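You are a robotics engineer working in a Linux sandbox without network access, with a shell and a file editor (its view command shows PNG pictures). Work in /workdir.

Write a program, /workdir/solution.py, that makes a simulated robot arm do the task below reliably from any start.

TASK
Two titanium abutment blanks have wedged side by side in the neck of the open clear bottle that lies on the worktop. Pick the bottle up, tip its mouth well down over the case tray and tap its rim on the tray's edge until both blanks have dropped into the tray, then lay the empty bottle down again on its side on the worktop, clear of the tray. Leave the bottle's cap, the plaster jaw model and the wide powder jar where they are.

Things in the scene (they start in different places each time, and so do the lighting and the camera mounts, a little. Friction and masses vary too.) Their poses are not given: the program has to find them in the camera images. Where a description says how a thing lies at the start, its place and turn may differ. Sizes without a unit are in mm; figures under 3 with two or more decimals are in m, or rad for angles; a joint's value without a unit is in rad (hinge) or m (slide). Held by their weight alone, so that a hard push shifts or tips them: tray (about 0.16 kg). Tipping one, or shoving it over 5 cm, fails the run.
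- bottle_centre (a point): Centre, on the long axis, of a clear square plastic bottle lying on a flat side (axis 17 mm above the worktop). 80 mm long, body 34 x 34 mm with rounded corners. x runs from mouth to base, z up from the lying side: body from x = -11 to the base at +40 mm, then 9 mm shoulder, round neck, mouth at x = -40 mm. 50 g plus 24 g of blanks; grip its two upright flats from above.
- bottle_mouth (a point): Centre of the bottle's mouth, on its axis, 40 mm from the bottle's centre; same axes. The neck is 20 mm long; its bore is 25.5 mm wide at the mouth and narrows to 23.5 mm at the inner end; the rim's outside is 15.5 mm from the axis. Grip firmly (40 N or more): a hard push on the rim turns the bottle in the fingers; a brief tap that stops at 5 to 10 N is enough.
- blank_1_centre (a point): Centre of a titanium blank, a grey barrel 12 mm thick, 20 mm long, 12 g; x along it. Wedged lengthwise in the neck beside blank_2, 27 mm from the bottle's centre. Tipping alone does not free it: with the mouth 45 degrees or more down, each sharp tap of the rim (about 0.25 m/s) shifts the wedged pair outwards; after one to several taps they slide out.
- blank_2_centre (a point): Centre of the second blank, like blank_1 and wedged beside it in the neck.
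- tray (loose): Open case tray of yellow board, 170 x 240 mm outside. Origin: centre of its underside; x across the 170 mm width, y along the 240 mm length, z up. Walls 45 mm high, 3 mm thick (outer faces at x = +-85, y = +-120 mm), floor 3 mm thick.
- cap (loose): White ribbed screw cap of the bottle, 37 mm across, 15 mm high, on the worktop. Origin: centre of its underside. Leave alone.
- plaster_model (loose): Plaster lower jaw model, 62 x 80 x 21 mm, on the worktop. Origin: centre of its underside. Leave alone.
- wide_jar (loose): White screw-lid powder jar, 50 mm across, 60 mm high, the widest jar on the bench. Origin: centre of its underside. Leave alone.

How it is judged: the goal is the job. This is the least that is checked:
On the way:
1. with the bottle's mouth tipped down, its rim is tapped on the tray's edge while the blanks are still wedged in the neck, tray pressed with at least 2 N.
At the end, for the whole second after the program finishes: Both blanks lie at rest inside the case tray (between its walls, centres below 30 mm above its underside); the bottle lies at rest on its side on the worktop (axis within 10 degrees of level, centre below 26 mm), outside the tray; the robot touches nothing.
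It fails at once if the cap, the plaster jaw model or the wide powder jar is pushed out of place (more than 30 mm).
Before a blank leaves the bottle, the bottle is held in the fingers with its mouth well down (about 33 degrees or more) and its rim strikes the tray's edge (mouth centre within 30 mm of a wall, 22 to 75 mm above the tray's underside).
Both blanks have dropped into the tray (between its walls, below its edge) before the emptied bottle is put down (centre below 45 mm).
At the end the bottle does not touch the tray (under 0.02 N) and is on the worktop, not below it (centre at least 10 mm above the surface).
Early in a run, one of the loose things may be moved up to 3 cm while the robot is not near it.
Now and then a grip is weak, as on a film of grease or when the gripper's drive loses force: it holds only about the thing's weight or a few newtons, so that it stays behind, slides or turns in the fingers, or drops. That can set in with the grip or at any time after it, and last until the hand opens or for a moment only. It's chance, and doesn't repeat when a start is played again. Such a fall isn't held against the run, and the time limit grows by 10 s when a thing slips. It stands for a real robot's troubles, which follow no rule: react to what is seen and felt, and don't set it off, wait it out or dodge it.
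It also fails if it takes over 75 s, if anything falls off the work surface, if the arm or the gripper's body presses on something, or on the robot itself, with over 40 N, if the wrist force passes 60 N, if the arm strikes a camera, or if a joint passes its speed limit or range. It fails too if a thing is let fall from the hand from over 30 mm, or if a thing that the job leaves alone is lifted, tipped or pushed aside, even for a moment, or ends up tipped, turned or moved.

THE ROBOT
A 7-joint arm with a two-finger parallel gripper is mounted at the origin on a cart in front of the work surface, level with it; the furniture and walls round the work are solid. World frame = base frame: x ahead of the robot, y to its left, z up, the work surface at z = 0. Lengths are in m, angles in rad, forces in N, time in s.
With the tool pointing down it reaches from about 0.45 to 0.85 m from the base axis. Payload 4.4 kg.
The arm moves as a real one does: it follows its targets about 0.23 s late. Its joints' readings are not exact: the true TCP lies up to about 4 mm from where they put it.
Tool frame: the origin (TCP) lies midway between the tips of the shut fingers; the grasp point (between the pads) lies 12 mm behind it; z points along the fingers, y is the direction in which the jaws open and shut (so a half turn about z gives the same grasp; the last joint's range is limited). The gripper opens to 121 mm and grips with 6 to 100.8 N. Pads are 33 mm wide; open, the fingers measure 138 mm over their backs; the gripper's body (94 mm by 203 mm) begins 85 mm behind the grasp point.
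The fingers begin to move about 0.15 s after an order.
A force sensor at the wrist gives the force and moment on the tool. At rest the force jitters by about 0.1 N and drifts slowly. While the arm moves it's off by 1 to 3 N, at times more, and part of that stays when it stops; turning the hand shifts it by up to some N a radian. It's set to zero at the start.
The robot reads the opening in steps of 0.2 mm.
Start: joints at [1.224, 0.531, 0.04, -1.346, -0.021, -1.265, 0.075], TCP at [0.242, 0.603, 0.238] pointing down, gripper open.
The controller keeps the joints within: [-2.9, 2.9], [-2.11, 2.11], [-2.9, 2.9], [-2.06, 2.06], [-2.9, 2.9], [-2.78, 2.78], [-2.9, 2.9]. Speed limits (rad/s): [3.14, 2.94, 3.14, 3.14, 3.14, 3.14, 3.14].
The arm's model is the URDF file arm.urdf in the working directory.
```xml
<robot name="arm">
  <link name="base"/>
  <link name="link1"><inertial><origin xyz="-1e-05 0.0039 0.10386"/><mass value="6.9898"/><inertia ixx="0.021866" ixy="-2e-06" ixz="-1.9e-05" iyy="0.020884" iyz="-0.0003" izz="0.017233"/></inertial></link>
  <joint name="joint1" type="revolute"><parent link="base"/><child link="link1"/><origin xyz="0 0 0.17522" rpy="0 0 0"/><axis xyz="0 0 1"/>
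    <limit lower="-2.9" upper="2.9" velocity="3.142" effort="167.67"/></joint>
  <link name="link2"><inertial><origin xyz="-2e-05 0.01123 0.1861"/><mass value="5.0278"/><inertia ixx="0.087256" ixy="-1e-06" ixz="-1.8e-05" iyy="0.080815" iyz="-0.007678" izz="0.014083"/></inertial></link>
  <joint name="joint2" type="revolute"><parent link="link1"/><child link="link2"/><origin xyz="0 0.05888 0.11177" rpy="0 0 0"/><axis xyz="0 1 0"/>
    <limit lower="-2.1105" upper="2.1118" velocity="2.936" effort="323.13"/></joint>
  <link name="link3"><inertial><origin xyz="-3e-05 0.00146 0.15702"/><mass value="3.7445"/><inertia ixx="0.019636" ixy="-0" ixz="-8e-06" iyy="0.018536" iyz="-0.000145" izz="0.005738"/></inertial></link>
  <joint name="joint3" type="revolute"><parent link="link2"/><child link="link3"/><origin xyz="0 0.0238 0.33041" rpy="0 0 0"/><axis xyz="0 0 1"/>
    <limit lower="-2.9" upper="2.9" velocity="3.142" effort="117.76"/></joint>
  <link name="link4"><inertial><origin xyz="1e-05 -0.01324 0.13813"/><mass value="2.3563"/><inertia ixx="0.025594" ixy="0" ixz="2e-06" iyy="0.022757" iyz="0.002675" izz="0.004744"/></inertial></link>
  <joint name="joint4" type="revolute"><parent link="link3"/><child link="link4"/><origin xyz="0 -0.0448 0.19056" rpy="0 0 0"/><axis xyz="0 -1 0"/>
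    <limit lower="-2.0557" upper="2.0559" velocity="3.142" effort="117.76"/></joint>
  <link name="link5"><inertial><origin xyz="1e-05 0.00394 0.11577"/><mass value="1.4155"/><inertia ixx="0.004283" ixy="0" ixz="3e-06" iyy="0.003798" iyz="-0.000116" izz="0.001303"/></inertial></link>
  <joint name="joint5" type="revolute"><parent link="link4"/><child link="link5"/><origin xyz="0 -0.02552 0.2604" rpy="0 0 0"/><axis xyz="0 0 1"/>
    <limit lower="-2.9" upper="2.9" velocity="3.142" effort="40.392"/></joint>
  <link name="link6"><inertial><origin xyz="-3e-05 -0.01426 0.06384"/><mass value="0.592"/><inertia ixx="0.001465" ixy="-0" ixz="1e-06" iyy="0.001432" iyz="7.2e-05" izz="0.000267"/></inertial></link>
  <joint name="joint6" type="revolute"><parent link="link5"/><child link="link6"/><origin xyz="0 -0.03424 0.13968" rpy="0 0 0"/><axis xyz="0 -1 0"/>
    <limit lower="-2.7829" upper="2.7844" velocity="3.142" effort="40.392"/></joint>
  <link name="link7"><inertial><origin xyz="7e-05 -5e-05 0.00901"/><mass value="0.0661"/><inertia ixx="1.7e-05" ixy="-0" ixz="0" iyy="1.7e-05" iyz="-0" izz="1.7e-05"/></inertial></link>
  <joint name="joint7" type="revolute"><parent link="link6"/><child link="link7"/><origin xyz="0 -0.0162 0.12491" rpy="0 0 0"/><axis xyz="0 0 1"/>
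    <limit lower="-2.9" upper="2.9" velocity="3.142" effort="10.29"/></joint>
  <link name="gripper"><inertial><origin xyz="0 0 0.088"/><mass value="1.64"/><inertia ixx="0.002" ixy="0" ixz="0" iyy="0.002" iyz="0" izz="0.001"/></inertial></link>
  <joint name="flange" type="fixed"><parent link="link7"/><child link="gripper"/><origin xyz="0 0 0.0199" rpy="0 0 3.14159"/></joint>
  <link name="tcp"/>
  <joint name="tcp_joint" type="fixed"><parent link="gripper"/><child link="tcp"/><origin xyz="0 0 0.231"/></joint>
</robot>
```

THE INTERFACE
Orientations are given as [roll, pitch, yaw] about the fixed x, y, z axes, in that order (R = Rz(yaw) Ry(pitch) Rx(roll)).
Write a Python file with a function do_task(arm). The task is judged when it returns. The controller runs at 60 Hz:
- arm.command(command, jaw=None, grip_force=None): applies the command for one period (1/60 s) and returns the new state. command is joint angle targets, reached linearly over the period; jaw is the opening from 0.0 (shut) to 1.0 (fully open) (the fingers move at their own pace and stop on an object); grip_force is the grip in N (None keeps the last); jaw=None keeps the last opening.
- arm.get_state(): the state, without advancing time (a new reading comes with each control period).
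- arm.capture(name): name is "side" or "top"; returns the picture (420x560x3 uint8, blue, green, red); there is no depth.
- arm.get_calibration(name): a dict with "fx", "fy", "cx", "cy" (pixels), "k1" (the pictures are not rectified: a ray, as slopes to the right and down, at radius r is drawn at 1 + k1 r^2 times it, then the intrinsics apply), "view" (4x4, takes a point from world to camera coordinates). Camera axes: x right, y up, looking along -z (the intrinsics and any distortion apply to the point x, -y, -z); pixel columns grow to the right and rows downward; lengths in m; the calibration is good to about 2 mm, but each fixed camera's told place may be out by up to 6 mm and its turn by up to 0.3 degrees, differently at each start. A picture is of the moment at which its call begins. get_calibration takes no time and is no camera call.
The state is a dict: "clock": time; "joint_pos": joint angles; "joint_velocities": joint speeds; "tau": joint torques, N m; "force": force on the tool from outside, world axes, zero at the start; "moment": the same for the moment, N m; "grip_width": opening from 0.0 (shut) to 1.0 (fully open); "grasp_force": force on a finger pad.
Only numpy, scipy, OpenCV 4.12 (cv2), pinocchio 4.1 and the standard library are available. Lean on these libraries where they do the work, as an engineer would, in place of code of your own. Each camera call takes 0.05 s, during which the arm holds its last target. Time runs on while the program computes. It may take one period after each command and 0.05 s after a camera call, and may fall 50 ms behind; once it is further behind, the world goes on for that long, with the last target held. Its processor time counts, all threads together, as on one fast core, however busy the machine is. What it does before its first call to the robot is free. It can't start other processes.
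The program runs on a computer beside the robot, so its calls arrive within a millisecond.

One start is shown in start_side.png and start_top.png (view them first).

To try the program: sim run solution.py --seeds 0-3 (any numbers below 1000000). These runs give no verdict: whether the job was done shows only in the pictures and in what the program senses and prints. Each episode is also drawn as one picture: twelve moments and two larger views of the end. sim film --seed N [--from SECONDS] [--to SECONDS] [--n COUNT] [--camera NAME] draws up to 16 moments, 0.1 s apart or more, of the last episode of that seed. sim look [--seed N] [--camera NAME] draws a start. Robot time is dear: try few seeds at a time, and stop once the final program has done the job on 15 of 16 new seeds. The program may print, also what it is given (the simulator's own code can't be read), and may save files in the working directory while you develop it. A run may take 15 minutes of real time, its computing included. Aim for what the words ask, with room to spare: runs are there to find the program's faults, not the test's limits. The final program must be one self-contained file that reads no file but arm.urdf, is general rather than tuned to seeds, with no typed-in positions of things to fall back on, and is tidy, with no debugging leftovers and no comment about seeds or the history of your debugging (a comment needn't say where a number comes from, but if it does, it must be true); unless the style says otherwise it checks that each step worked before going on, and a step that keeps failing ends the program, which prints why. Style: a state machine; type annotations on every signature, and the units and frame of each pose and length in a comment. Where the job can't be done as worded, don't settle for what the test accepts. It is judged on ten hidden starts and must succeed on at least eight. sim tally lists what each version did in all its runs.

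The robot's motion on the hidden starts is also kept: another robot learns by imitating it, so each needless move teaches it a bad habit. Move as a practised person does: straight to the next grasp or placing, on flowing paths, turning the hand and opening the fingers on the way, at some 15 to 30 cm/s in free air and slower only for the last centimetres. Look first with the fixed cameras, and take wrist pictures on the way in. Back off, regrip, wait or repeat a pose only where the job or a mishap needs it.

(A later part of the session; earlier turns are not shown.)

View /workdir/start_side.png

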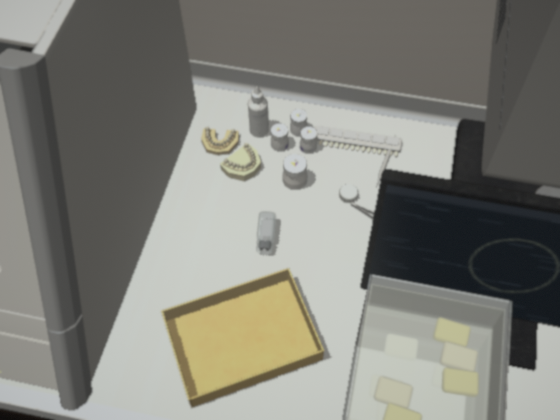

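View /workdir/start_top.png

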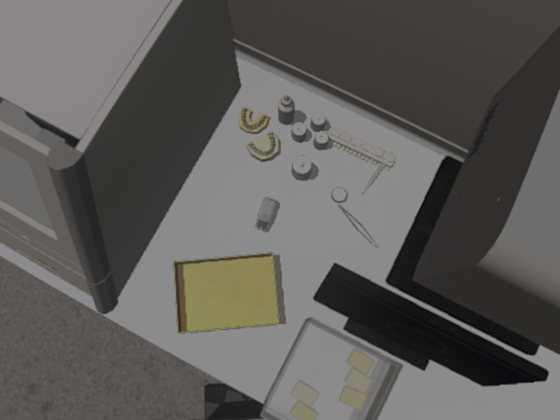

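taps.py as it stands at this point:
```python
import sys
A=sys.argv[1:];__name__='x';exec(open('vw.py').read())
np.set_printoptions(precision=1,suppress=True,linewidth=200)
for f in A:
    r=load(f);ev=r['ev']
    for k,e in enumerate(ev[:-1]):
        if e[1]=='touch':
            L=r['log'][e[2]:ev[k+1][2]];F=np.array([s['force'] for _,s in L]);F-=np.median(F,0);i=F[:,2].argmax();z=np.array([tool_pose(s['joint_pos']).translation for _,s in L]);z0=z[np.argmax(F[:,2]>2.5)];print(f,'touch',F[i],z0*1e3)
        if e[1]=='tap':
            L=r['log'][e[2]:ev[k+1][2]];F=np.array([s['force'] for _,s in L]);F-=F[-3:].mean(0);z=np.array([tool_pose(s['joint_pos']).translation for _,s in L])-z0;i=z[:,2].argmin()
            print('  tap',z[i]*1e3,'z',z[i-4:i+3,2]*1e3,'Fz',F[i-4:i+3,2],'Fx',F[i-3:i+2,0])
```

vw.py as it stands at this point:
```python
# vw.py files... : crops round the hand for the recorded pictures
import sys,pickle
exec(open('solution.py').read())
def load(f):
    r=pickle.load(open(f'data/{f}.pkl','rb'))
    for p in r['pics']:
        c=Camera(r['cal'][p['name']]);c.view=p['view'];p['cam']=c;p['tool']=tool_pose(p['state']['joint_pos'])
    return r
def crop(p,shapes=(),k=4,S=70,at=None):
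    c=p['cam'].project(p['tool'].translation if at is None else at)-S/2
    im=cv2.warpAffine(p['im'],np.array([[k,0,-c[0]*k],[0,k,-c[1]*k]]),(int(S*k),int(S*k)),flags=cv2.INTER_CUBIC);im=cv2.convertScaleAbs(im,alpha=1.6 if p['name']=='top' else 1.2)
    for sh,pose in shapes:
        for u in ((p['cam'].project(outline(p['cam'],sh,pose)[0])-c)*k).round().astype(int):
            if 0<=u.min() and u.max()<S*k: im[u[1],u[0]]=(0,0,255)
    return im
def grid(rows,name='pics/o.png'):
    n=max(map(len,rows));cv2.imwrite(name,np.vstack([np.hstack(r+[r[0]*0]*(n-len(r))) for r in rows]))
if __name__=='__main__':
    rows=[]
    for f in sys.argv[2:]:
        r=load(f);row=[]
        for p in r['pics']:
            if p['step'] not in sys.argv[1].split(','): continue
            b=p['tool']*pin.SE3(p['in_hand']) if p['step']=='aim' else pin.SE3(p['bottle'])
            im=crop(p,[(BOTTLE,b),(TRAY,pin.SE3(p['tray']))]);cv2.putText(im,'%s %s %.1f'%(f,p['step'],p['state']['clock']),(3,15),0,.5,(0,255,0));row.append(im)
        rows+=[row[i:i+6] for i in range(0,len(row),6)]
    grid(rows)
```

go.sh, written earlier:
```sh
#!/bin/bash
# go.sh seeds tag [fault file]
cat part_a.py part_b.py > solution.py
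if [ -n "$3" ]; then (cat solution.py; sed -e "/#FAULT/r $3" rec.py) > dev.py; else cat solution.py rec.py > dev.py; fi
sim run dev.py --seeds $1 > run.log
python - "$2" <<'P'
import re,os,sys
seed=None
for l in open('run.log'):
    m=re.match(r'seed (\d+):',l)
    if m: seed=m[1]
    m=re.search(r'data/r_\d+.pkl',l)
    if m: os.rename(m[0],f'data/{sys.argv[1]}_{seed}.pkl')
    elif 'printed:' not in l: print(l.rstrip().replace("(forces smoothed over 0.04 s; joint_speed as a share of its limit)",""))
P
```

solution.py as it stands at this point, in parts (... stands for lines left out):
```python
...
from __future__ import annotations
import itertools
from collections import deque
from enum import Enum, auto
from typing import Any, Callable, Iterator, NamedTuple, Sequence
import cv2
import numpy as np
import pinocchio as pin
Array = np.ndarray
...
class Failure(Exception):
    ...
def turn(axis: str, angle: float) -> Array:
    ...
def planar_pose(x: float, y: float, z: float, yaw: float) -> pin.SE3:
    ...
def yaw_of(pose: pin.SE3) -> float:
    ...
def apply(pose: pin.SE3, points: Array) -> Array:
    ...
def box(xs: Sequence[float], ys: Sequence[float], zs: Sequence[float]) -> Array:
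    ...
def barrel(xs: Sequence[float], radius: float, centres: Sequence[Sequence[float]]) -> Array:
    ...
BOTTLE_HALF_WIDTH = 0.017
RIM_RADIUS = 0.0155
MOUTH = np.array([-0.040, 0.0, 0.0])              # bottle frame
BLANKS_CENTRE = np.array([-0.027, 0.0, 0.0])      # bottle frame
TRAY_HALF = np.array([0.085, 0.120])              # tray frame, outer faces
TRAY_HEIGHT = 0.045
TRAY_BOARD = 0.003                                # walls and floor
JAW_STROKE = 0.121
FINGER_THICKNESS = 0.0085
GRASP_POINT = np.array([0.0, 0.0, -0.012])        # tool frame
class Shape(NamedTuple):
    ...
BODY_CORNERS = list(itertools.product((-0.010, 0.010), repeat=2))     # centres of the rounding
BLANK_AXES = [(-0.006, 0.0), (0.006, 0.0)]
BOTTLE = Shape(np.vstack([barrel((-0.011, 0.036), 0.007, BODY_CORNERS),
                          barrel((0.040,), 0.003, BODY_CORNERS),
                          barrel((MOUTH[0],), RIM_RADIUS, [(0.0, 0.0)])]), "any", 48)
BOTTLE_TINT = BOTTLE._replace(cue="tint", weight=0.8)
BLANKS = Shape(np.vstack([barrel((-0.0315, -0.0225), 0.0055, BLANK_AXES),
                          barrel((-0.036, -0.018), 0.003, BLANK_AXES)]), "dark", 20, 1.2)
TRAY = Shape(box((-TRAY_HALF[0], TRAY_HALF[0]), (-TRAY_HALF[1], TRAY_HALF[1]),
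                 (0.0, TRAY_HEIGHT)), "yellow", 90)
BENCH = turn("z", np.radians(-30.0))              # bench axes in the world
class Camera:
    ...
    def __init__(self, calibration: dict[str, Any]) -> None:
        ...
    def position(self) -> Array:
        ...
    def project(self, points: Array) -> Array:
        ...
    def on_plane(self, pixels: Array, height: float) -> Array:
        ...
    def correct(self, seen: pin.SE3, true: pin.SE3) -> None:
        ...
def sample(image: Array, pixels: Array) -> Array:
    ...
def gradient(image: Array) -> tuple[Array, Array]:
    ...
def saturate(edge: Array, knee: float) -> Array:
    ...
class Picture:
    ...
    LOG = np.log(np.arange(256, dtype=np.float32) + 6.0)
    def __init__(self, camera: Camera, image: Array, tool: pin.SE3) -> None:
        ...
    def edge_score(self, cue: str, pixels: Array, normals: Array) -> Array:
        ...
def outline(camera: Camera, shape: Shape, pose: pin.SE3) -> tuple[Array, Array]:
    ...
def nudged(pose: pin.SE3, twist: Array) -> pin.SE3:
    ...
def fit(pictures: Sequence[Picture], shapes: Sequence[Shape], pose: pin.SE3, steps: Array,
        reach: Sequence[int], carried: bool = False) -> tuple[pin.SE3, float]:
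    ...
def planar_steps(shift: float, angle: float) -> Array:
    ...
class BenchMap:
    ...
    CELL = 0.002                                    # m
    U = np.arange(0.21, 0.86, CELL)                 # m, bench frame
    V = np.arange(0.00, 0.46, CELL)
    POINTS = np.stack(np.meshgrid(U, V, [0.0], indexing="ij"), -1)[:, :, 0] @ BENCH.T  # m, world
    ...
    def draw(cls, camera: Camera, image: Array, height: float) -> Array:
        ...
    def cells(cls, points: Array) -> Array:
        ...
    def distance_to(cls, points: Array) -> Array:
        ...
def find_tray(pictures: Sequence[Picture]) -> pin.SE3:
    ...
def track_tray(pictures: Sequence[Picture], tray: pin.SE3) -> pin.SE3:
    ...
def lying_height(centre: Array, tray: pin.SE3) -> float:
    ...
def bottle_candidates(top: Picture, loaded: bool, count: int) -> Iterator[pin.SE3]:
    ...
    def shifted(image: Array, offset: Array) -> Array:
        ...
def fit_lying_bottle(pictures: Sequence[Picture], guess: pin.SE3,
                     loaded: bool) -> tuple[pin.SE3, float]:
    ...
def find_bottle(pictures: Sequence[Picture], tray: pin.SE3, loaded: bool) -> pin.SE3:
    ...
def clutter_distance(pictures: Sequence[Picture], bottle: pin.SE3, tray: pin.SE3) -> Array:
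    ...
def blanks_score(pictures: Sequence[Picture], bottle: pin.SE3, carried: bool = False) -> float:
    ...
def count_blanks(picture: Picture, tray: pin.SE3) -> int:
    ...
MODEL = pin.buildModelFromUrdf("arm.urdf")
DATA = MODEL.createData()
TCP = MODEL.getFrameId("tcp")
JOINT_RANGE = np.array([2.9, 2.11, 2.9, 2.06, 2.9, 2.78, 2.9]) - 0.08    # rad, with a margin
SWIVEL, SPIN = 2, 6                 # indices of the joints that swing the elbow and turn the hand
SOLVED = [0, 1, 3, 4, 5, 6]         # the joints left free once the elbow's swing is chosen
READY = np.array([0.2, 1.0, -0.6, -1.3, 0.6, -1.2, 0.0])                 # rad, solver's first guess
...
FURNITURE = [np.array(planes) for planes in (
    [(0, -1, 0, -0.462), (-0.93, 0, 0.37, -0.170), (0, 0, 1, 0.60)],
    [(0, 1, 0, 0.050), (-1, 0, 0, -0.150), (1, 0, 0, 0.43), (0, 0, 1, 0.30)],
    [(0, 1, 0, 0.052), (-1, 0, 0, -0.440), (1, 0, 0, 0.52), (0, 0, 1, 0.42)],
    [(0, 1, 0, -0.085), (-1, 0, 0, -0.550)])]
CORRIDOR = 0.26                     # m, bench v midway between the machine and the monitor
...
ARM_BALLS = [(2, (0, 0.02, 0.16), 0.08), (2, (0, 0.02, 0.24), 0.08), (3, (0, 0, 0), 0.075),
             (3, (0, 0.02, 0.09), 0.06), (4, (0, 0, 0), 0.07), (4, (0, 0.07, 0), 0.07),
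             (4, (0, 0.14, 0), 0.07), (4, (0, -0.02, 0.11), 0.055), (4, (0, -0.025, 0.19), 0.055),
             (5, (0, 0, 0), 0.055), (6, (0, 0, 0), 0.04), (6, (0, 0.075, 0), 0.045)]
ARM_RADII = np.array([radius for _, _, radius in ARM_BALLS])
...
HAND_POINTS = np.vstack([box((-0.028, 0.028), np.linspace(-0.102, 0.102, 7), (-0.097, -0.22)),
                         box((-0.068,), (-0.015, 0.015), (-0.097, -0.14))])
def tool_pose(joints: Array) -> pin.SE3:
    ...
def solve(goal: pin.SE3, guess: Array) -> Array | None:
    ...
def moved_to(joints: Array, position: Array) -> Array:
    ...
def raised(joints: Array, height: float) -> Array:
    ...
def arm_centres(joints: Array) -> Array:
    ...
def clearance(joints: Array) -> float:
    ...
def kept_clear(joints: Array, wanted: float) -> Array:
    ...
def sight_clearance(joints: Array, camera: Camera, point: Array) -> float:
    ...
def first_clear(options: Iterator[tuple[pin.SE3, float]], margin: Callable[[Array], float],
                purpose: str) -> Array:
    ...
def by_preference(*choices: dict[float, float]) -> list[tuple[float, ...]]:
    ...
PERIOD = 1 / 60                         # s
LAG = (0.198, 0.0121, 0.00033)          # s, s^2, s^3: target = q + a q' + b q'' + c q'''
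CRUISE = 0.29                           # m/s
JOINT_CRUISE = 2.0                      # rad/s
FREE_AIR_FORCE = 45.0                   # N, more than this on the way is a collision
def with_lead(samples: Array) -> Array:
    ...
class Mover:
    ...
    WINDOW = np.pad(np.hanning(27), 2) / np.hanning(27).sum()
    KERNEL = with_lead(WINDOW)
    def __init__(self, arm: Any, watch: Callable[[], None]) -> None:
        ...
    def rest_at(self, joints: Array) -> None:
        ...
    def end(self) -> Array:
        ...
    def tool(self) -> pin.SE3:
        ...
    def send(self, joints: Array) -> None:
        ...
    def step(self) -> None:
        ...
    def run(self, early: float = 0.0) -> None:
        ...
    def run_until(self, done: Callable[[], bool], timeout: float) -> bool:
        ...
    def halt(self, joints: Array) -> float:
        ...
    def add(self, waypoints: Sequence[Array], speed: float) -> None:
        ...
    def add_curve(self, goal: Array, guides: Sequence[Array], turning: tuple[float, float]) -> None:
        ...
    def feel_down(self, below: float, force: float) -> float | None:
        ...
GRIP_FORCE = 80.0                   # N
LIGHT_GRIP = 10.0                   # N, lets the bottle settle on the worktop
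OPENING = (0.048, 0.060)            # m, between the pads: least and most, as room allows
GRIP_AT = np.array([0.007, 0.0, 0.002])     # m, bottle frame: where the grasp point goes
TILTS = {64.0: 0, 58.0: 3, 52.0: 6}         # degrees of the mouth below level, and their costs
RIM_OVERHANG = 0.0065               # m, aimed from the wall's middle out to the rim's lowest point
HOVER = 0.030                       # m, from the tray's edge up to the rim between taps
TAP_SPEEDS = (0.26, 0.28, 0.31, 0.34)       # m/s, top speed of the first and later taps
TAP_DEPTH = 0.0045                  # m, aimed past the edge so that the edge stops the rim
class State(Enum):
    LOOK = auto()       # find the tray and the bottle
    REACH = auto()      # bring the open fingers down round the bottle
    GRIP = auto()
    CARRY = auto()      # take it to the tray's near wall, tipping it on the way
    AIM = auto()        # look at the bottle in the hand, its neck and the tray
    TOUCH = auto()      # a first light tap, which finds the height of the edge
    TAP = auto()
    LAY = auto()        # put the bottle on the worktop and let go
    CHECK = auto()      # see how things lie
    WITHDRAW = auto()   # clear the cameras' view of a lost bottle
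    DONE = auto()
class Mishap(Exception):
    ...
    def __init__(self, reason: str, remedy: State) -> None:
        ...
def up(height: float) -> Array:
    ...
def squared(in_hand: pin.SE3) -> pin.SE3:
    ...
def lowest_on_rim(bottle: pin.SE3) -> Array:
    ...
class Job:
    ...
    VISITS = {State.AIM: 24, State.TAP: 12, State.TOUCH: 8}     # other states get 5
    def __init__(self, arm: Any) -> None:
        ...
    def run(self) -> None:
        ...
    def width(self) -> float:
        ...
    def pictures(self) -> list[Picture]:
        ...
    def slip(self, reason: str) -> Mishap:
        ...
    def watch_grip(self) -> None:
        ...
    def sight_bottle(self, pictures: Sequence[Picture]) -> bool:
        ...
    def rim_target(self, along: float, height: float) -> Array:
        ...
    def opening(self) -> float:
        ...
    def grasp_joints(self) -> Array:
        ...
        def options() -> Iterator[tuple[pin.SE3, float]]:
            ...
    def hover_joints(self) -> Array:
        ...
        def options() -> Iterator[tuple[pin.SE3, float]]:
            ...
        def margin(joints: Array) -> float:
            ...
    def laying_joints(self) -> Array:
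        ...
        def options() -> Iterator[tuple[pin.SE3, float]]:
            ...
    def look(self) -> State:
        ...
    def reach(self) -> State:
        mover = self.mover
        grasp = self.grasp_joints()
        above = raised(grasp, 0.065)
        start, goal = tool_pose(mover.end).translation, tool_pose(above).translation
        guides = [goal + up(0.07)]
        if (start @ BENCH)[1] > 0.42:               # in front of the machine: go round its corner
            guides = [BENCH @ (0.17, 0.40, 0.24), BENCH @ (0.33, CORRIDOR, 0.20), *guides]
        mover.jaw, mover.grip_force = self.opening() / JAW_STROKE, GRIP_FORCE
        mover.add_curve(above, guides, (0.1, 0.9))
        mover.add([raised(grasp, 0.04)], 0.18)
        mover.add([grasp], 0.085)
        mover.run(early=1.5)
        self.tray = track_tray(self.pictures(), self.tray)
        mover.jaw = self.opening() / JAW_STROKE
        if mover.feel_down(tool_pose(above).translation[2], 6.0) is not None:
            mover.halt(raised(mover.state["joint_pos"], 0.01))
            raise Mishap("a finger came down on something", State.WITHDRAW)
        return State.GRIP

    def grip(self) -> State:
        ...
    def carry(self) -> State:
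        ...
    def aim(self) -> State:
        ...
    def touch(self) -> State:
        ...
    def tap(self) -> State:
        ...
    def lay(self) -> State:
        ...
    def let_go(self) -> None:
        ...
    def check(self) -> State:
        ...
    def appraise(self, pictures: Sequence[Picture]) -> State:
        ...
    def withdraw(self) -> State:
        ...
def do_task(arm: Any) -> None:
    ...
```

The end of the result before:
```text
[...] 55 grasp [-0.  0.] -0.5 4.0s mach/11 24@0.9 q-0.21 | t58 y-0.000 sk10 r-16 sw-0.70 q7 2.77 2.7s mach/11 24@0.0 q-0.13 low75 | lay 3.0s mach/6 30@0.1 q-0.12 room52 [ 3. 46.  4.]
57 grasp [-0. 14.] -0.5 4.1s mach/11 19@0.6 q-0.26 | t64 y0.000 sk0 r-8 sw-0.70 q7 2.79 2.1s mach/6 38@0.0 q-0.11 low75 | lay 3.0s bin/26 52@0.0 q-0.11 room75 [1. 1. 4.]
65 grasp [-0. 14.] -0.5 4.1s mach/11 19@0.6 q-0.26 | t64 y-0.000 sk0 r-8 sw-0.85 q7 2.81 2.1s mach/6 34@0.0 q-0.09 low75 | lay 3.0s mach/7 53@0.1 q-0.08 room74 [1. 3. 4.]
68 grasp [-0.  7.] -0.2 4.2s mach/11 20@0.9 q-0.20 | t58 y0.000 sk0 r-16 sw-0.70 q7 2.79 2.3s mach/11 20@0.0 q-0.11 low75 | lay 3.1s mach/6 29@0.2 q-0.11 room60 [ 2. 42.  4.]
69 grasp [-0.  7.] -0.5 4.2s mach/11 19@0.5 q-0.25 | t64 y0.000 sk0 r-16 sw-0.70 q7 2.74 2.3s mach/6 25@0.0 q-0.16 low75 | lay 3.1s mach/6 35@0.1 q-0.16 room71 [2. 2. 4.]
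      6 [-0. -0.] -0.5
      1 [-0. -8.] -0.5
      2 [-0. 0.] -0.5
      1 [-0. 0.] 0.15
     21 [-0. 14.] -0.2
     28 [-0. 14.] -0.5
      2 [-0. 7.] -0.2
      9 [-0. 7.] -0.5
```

```bash
cd /workdir; sed -i 's/BENCH @ (0.33, CORRIDOR, 0.20), \*guides/BENCH @ (0.33, CORRIDOR - 0.03, 0.20), *guides/' part_b.py; ./go.sh 0-7 d | grep -v drawn; python taps.py d_{0..7}; python vw.py aim,check d_0 d_3 d_5 d_6
```

View /workdir/pics/o.png

```text
seed 0: ran (14.26 s, 0.24 s of it while the program computed)
  peaks : {'wrist_N': 15.62, 'joint_speed': 0.64}
    aim 0.51 blanks 0.62 [ 6.5 -3.  -5. ]
    touch -2.6 8.294802429270623
    aim 0.50 blanks 0.64 [1.7 1.  0.8]
    off 0.5
    aim 0.50 blanks 0.63 [-0.   0.5  0.2]
    off 0.6
    aim 0.31 blanks 0.29 [-7.   1.2 -0.3]
    lay -4.6
    check 0.38 [ 8.2 -3.1  0. ] blanks 0.09
    [ 601. 2243.   16.  148.  158.   99.]
    [ 169. 3470.  158.]
    done after 2 sharp tap(s)
    look@0.0 reach@0.1 grip@4.3 carry@4.6 aim@7.0 touch@7.1 aim@8.1 tap@8.2 aim@8.9 tap@9.0 aim@9.7 lay@9.7 check@12.8
    stalls [(0.1, 0.31)]
seed 1: ran (12.87 s, 0.23 s of it while the program computed)
  peaks : {'wrist_N': 16.12, 'joint_speed': 0.64}
    aim 0.51 blanks 0.65 [ 7.  -1.7 -6.7]
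    touch -4.8 8.241140189883586
    aim 0.52 blanks 0.66 [-0.5 -0.3 -0.5]
    off 0.4
    aim 0.24 blanks 0.17 [-0.5 -0.8  3.2]
    lay 1.7
    check 0.39 [11.7 -3.5  0. ] blanks 0.01
    [ 491.  133. 1172.  155.   76.   22.]
    [155. 153.  90.]
    done after 1 sharp tap(s)
    look@0.0 reach@0.1 grip@4.2 carry@4.5 aim@6.7 touch@6.8 aim@7.8 tap@7.9 aim@8.6 lay@8.7 check@11.4
    stalls [(0.1, 0.3)]
seed 2: ran (12.69 s, 0.21 s of it while the program computed)
  peaks : {'wrist_N': 15.84, 'joint_speed': 0.62}
    aim 0.52 blanks 0.58 [-1.4 -6.  -1.5]
    touch -4.6 8.82693045684631
    aim 0.49 blanks 0.55 [-2.   0.  -0.8]
    off 0.5
    aim 0.20 blanks 0.05 [-7.9 -0.  -0.9]
    lay 0.5
    check 0.35 [-4.2 -3.   0. ] blanks 0.17
    [ 657. 2918.   43.  169.]
    [10604.   169.   158.]
    done after 1 sharp tap(s)
    look@0.0 reach@0.1 grip@4.3 carry@4.7 aim@6.5 touch@6.6 aim@7.6 tap@7.7 aim@8.4 lay@8.5 check@11.3
    stalls [(0.1, 0.28)]
seed 3: ran (14.07 s, 0.23 s of it while the program computed)
  peaks : {'wrist_N': 17.53, 'joint_speed': 0.64}
    aim 0.54 blanks 0.66 [-2.8  3.8 -3.2]
    touch -5.2 8.270249989410933
    aim 0.52 blanks 0.64 [ 2.2 -0.   0.7]
    off 0.2
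    aim 0.52 blanks 0.64 [-0.8  0.  -0.1]
    off 0.3
    aim 0.38 blanks 0.42 [-7.5 -0.5  1.1]
    off 0.3
    aim 0.29 blanks 0.24 [-7.2 -3.5  2.1]
    lay 0.5
    check 0.39 [ 0.3  4.2 -0. ] blanks 0.03
    [ 164. 1312.  191.]
    [ 142. 5247.  169.]
    done after 3 sharp tap(s)
    look@0.0 reach@0.1 grip@4.3 carry@4.6 aim@6.5 touch@6.6 aim@7.6 tap@7.7 aim@8.4 tap@8.5 aim@9.1 tap@9.2 aim@9.8 lay@9.9 check@12.6
    stalls [(0.1, 0.29)]
seed 4: ran (13.0 s, 0.2 s of it while the program computed)
  peaks : {'wrist_N': 16.3, 'joint_speed': 0.64}
    aim 0.50 blanks 0.63 [10.7  2.5 -6.5]
    touch -2.8 8.178253162972824
    aim 0.50 blanks 0.62 [-0.4  0.5  0.4]
    off 0.1
    aim 0.20 blanks 0.14 [ 3.9 -0.2  5.5]
    lay 0.3
    check 0.31 [12.7 -1.2  0. ] blanks 0.17
    [   2.  367.    7.   27. 1753.  317.  130.]
    [2284.]
    done after 1 sharp tap(s)
    look@0.0 reach@0.1 grip@4.5 carry@4.8 aim@6.8 touch@6.8 aim@7.9 tap@8.0 aim@8.7 lay@8.8 check@11.6
    stalls [(0.1, 0.27)]
seed 5: ran (13.02 s, 0.2 s of it while the program computed)
  peaks : {'wrist_N': 15.49, 'joint_speed': 0.63}
    aim 0.52 blanks 0.64 [ 0.2  0.5 -5.2]
    touch -7.6 8.343460640815215
    aim 0.50 blanks 0.62 [2.1 0.  0.2]
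    off 0.7
    aim 0.29 blanks 0.34 [-1.6  1.7  8.1]
    lay 0.8
    check 0.29 [ 3.3  3.3 -0. ] blanks 0.14
    [   7.  254. 1258.  137.  742.]
    [2032.  106.]
    done after 1 sharp tap(s)
    look@0.0 reach@0.1 grip@4.3 carry@4.7 aim@6.6 touch@6.7 aim@7.9 tap@8.0 aim@8.7 lay@8.8 check@11.6
    stalls [(0.1, 0.27)]
seed 6: ran (14.07 s, 0.25 s of it while the program computed)
  peaks : {'wrist_N': 10.32, 'joint_speed': 0.64}
    aim 0.49 blanks 0.59 [-2.2 -0.7 -2.5]
    touch -5.5 8.464983658401392
    aim 0.48 blanks 0.59 [1.6 0.3 0.4]
    off 0.0
    aim 0.49 blanks 0.59 [-0.  -0.3  0. ]
    off 0.1
    aim 0.15 blanks 0.10 [-0.6  2.5 -4.5]
    lay 0.8
    check 0.27 [-3.8  0.5 -0. ] blanks 0.17
    [  9. 547. 162. 713. 160.]
    [2619.  151.  115.  104.]
    done after 2 sharp tap(s)
    look@0.0 reach@0.1 grip@4.4 carry@4.8 aim@7.2 touch@7.2 aim@8.3 tap@8.3 aim@9.1 tap@9.1 aim@9.8 lay@9.9 check@12.6
    stalls [(0.1, 0.32)]
seed 7: ran (13.22 s, 0.22 s of it while the program computed)
  peaks : {'wrist_N': 17.55, 'joint_speed': 0.64}
    aim 0.53 blanks 0.67 [ 0.7 -1.5 -4.4]
    touch -5.6 9.303786958976833
    aim 0.54 blanks 0.67 [0.  0.2 0. ]
    off -0.1
    aim 0.26 blanks 0.19 [-7.8  1.7 -1.8]
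    lay 0.3
    check 0.40 [ 3.1 -2.6  0. ] blanks -0.07
    [ 140. 1154.  153.  151.]
    [3638.  130.  126.]
    done after 1 sharp tap(s)
    look@0.0 reach@0.1 grip@4.3 carry@4.7 aim@7.0 touch@7.1 aim@8.1 tap@8.2 aim@8.9 lay@9.0 check@11.8
    stalls [(0.1, 0.28)]
8 run
d_0 touch [-1.   0.6  7.7] [359.3  23.   84.5]
  tap [-2.3  0.4 -1.7] z [ 4.9  1.2 -0.9 -1.5 -1.7 -1.4 -0. ] Fz [-3.8 -5.8 18.3  3.6 -4.9 -8.9 -9.3] Fx [ 0.8 -2.1 -1.4 -4.8 -0.4]
  tap [-1.9  0.6 -1.7] z [ 9.1  4.6  0.7 -1.2 -1.7 -1.6 -0.6] Fz [-0.9 -3.7 -6.3 17.4 -0.5 -7.4 -8.4] Fx [ 1.   0.7 -4.7 -1.8 -3.7]
d_1 touch [-1.4 -0.9  8.3] [356.5 -20.9  83.7]
  tap [-2.4 -0.1 -1.6] z [ 4.7  1.1 -0.9 -1.5 -1.6 -1.2  0.2] Fz [-2.5 -4.2 20.4  2.7 -3.6 -7.8 -7.8] Fx [-0.2 -5.3 -2.  -4.  -0.8]
d_2 touch [-2.2  0.8  8.8] [364.4  39.3  85.1]
  tap [-2.2  0.2 -1.5] z [ 4.8  1.1 -0.6 -1.2 -1.5 -1.1  0.2] Fz [-2.3 -3.7 21.1  8.5 -1.9 -6.4 -7.6] Fx [ 0.4 -7.7 -0.  -4.5 -0.3]
d_3 touch [-1.8 -0.3  7.9] [378.  -18.   86.8]
  tap [-2.2 -0.  -1.3] z [ 4.7  1.1 -0.4 -1.1 -1.3 -1.   0.4] Fz [-2.  -5.2 17.   7.1 -4.9 -7.1 -7.9] Fx [ 0.8 -9.7  0.9 -4.7 -0.9]
  tap [-1.7  0.1 -1.3] z [ 8.9  4.5  0.7 -0.7 -1.3 -1.2 -0.2] Fz [-0.8 -3.7 -6.6 13.7 -0.3 -8.8 -8.3] Fx [ 0.2  2.3 -9.7 -2.6 -3.1]
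  tap [-2.1  0.1 -1.1] z [ 7.4  2.8 -0.1 -1.  -1.1  0.   2.6] Fz [ -0.9  -5.1  31.9   2.1  -9.8 -10.6  -8.7] Fx [ 2.2 -2.8 -1.5 -5.4  0.1]
d_4 touch [-1.2  0.8  7.7] [409.6  66.5  78.6]
  tap [-1.9 -0.  -1.6] z [ 5.2  1.5 -0.5 -1.3 -1.6 -1.3  0. ] Fz [-2.6 -5.4 29.1  4.3 -4.3 -7.8 -8.8] Fx [ 0.7 -6.2 -1.1 -7.1 -0.8]
d_5 touch [-1.9  0.7  8.3] [312.9  96.9  82.6]
  tap [-2.3  0.3 -1.6] z [ 4.7  1.  -0.7 -1.4 -1.6 -1.2  0.3] Fz [-2.8 -5.1 18.4  5.4 -4.8 -7.5 -8.6] Fx [ 1.1 -7.1 -2.1 -5.2 -0.5]
d_6 touch [-1.8  0.4  8.5] [395.9  30.8  86.8]
  tap [-2.2  0.2 -1.6] z [ 4.7  1.  -0.7 -1.4 -1.6 -1.3  0. ] Fz [-1.3 -3.5 21.8  5.8 -1.7 -6.9 -9.3] Fx [ 0.4 -8.3 -1.4 -4.9 -0.9]
  tap [-2.4  0.2 -1.6] z [ 4.5  0.6 -0.9 -1.5 -1.6 -0.6  1.5] Fz [-3.5 -7.6 14.1 -0.5 -8.1 -8.2 -9.1] Fx [  2.4 -10.2  -1.8  -3.2  -0.8]
d_7 touch [-0.1  0.7  9.1] [389.2  -6.2  84.4]
  tap [-2.1  0.1 -1.3] z [ 4.9  1.2 -0.5 -1.  -1.3 -1.1  0.2] Fz [-2.8 -5.1 31.3  3.4 -4.8 -7.5 -7.9] Fx [ 0.5  0.5  0.3 -5.9  0.5]
```

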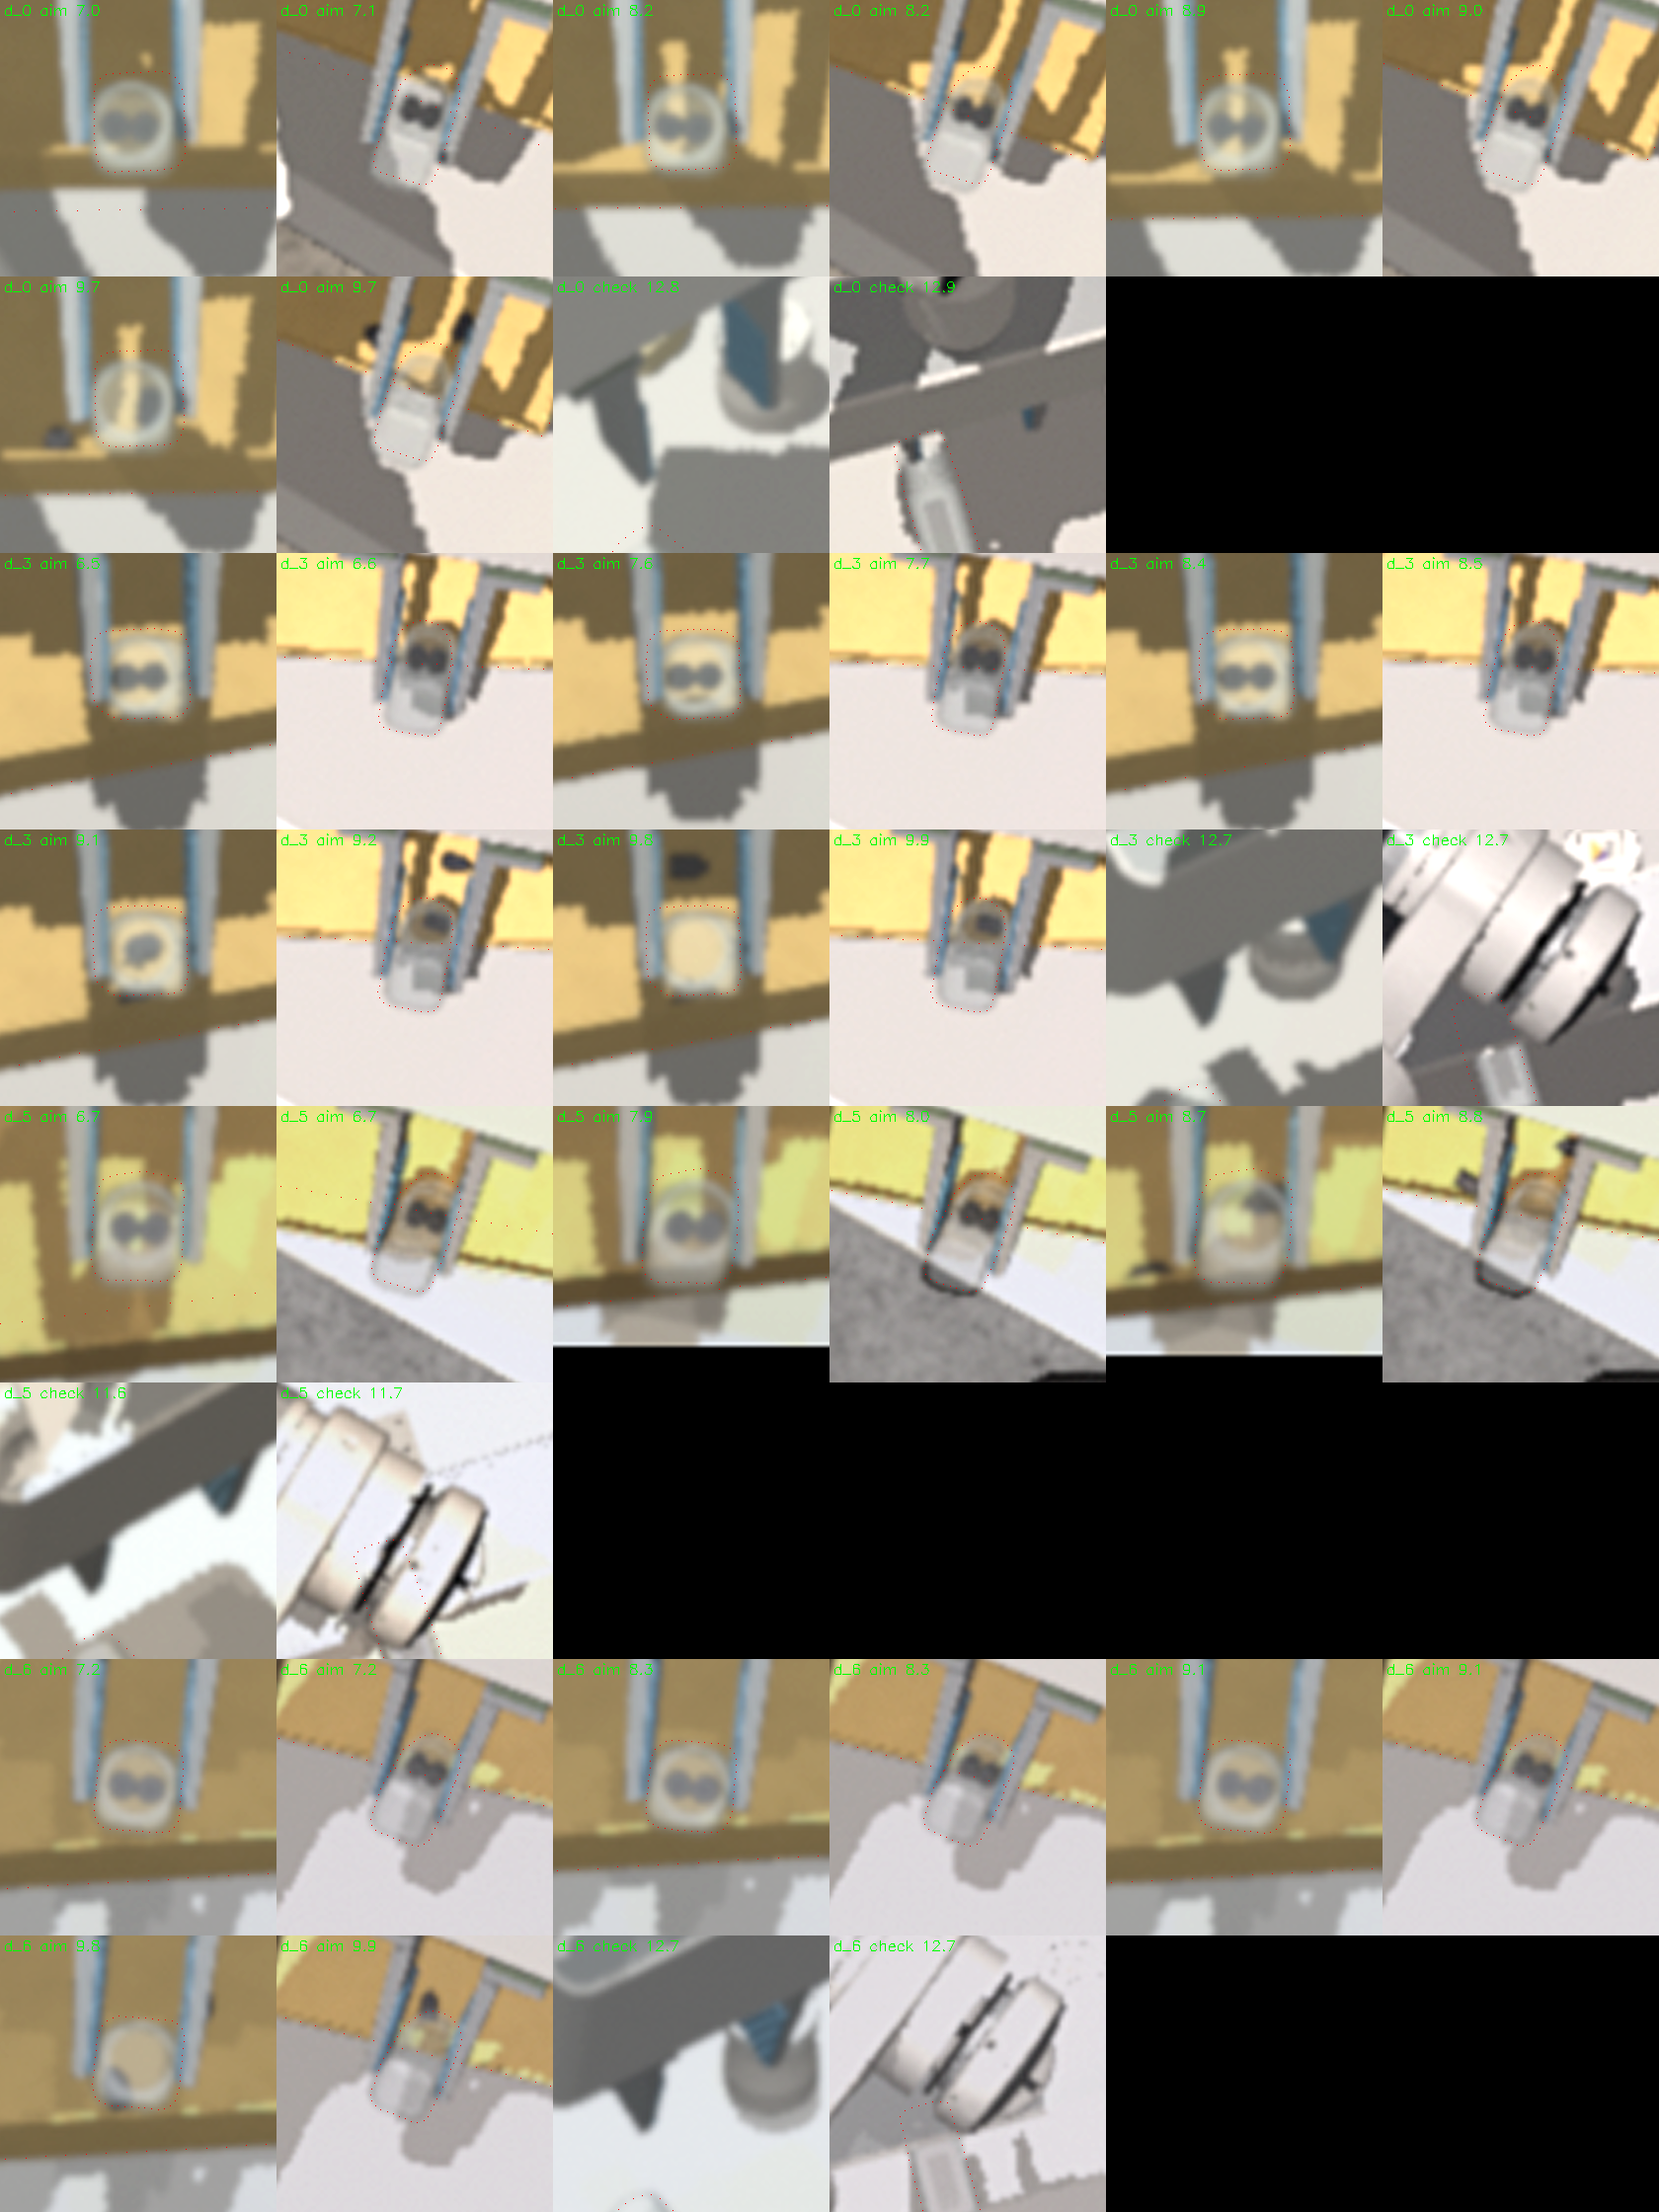

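```bash
cd /workdir; cat > vc.py <<'E'
import sys
A=sys.argv[1:];__name__='x';exec(open('vw.py').read())
o=[]
for f in A:
    r=load(f)
    for p in r['pics'][-2:]:
        t=pin.SE3(p['tray']);im=crop(p,[],k=1.4,S=230,at=t.act(np.array([.06,0,0])));cv2.putText(im,f,(3,15),0,.5,(0,255,0));o.append(im)
grid([o[i:i+6] for i in range(0,len(o),6)])
E
python vc.py d_{0..7}
```

View /workdir/pics/o.png

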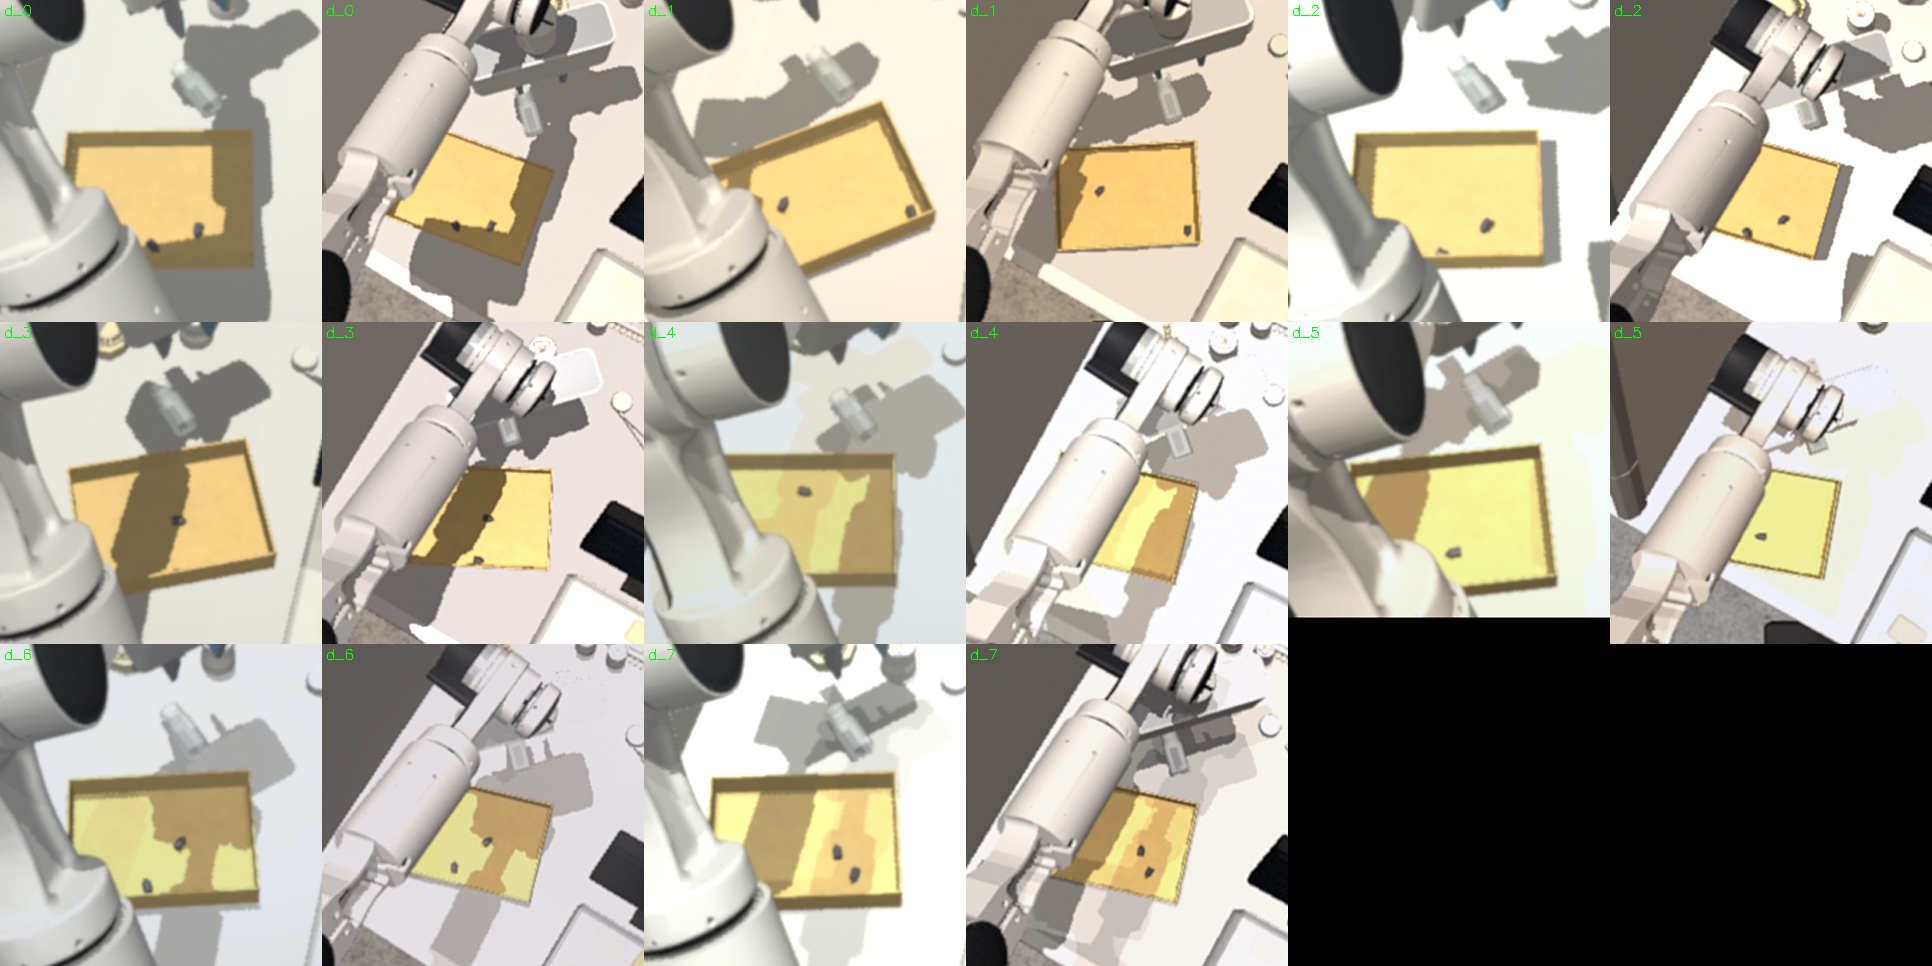

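```bash
cd /workdir; cat > ts.py <<'E'
import sys
A=sys.argv[1:];__name__='x';exec(open('vw.py').read())
np.set_printoptions(precision=2,suppress=True,linewidth=200)
for f in A:
    r=load(f);Q=[p for p in r['pics'] if p['step']=='aim'];ih=pin.SE3(Q[0]['in_hand']);P=[Picture(p['cam'],p['im'],p['tool']) for p in Q[:2]];tool=P[-1].tool
    steps=0.002*np.c_[tool.rotation.T,np.zeros((3,3))];o=[]
    for a in(-45,-30,-20,-10,0,10,20,30,45):
        g=pin.SE3(np.eye(3),GRASP_POINT);e=tool*g*pin.SE3(turn('y',np.radians(a)),np.zeros(3))*g.inverse()*ih
        b,s=fit(P,[BOTTLE,BLANKS],e,steps,(7,5,6),True);o.append('%.2f/%2d'%(s,1e3*np.linalg.norm(b.translation-e.translation)))
    R=[p for p in r['pics'] if p['step']=='reach'];PR=[Picture(p['cam'],p['im'],p['tool']) for p in R[:2]];b=pin.SE3(R[0]['bottle'])
    sh=[BOTTLE,BOTTLE_TINT,BLANKS]
    n=fit(PR,sh,b,planar_steps(.001,.02),(2,2,2));w=fit(PR,sh,b,planar_steps(.004,.1),(9,9,2));x=fit(PR,sh,nudged(b,np.array([.02,.02,0,0,0,0])),planar_steps(.001,.02),(2,2,2))
    print(f,*o,'| reach %.2f wide %.2f/%d off %.2f'%(n[1],w[1],1e3*np.linalg.norm(w[0].translation-b.translation),x[1]))
E
python ts.py d_{0..7}
```

```text
d_0 0.27/23 0.24/16 0.41/20 0.44/14 0.51/ 8 0.50/ 8 0.50/ 7 0.51/11 0.47/20 | reach 0.26 wide 0.26/4 off 0.20
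d_1 0.22/ 9 0.23/ 2 0.37/21 0.47/15 0.51/ 9 0.49/ 6 0.47/ 3 0.47/ 8 0.46/18 | reach 0.15 wide 0.24/17 off 0.18
d_2 0.31/23 0.33/15 0.42/15 0.47/10 0.52/ 6 0.48/ 7 0.48/12 0.48/17 0.23/15 | reach 0.09 wide 0.18/35 off 0.08
d_3 0.28/ 5 0.30/ 7 0.43/15 0.46/10 0.54/ 5 0.51/ 8 0.48/12 0.48/16 0.27/16 | reach 0.14 wide 0.19/7 off 0.03
d_4 0.23/12 0.22/14 0.44/22 0.47/16 0.50/12 0.48/10 0.48/ 8 0.49/10 0.47/16 | reach 0.27 wide 0.27/0 off 0.06
d_5 0.22/18 0.37/19 0.46/17 0.48/12 0.52/ 5 0.50/ 0 0.52/ 7 0.50/12 0.48/21 | reach 0.19 wide 0.19/1 off 0.09
d_6 0.20/17 0.34/20 0.43/14 0.43/ 8 0.49/ 3 0.46/ 4 0.46/12 0.48/17 0.45/23 | reach 0.38 wide 0.38/0 off 0.12
d_7 0.23/18 0.32/21 0.45/16 0.47/10 0.53/ 4 0.53/ 3 0.50/ 8 0.50/13 0.46/22 | reach 0.34 wide 0.34/0 off 0.09
```

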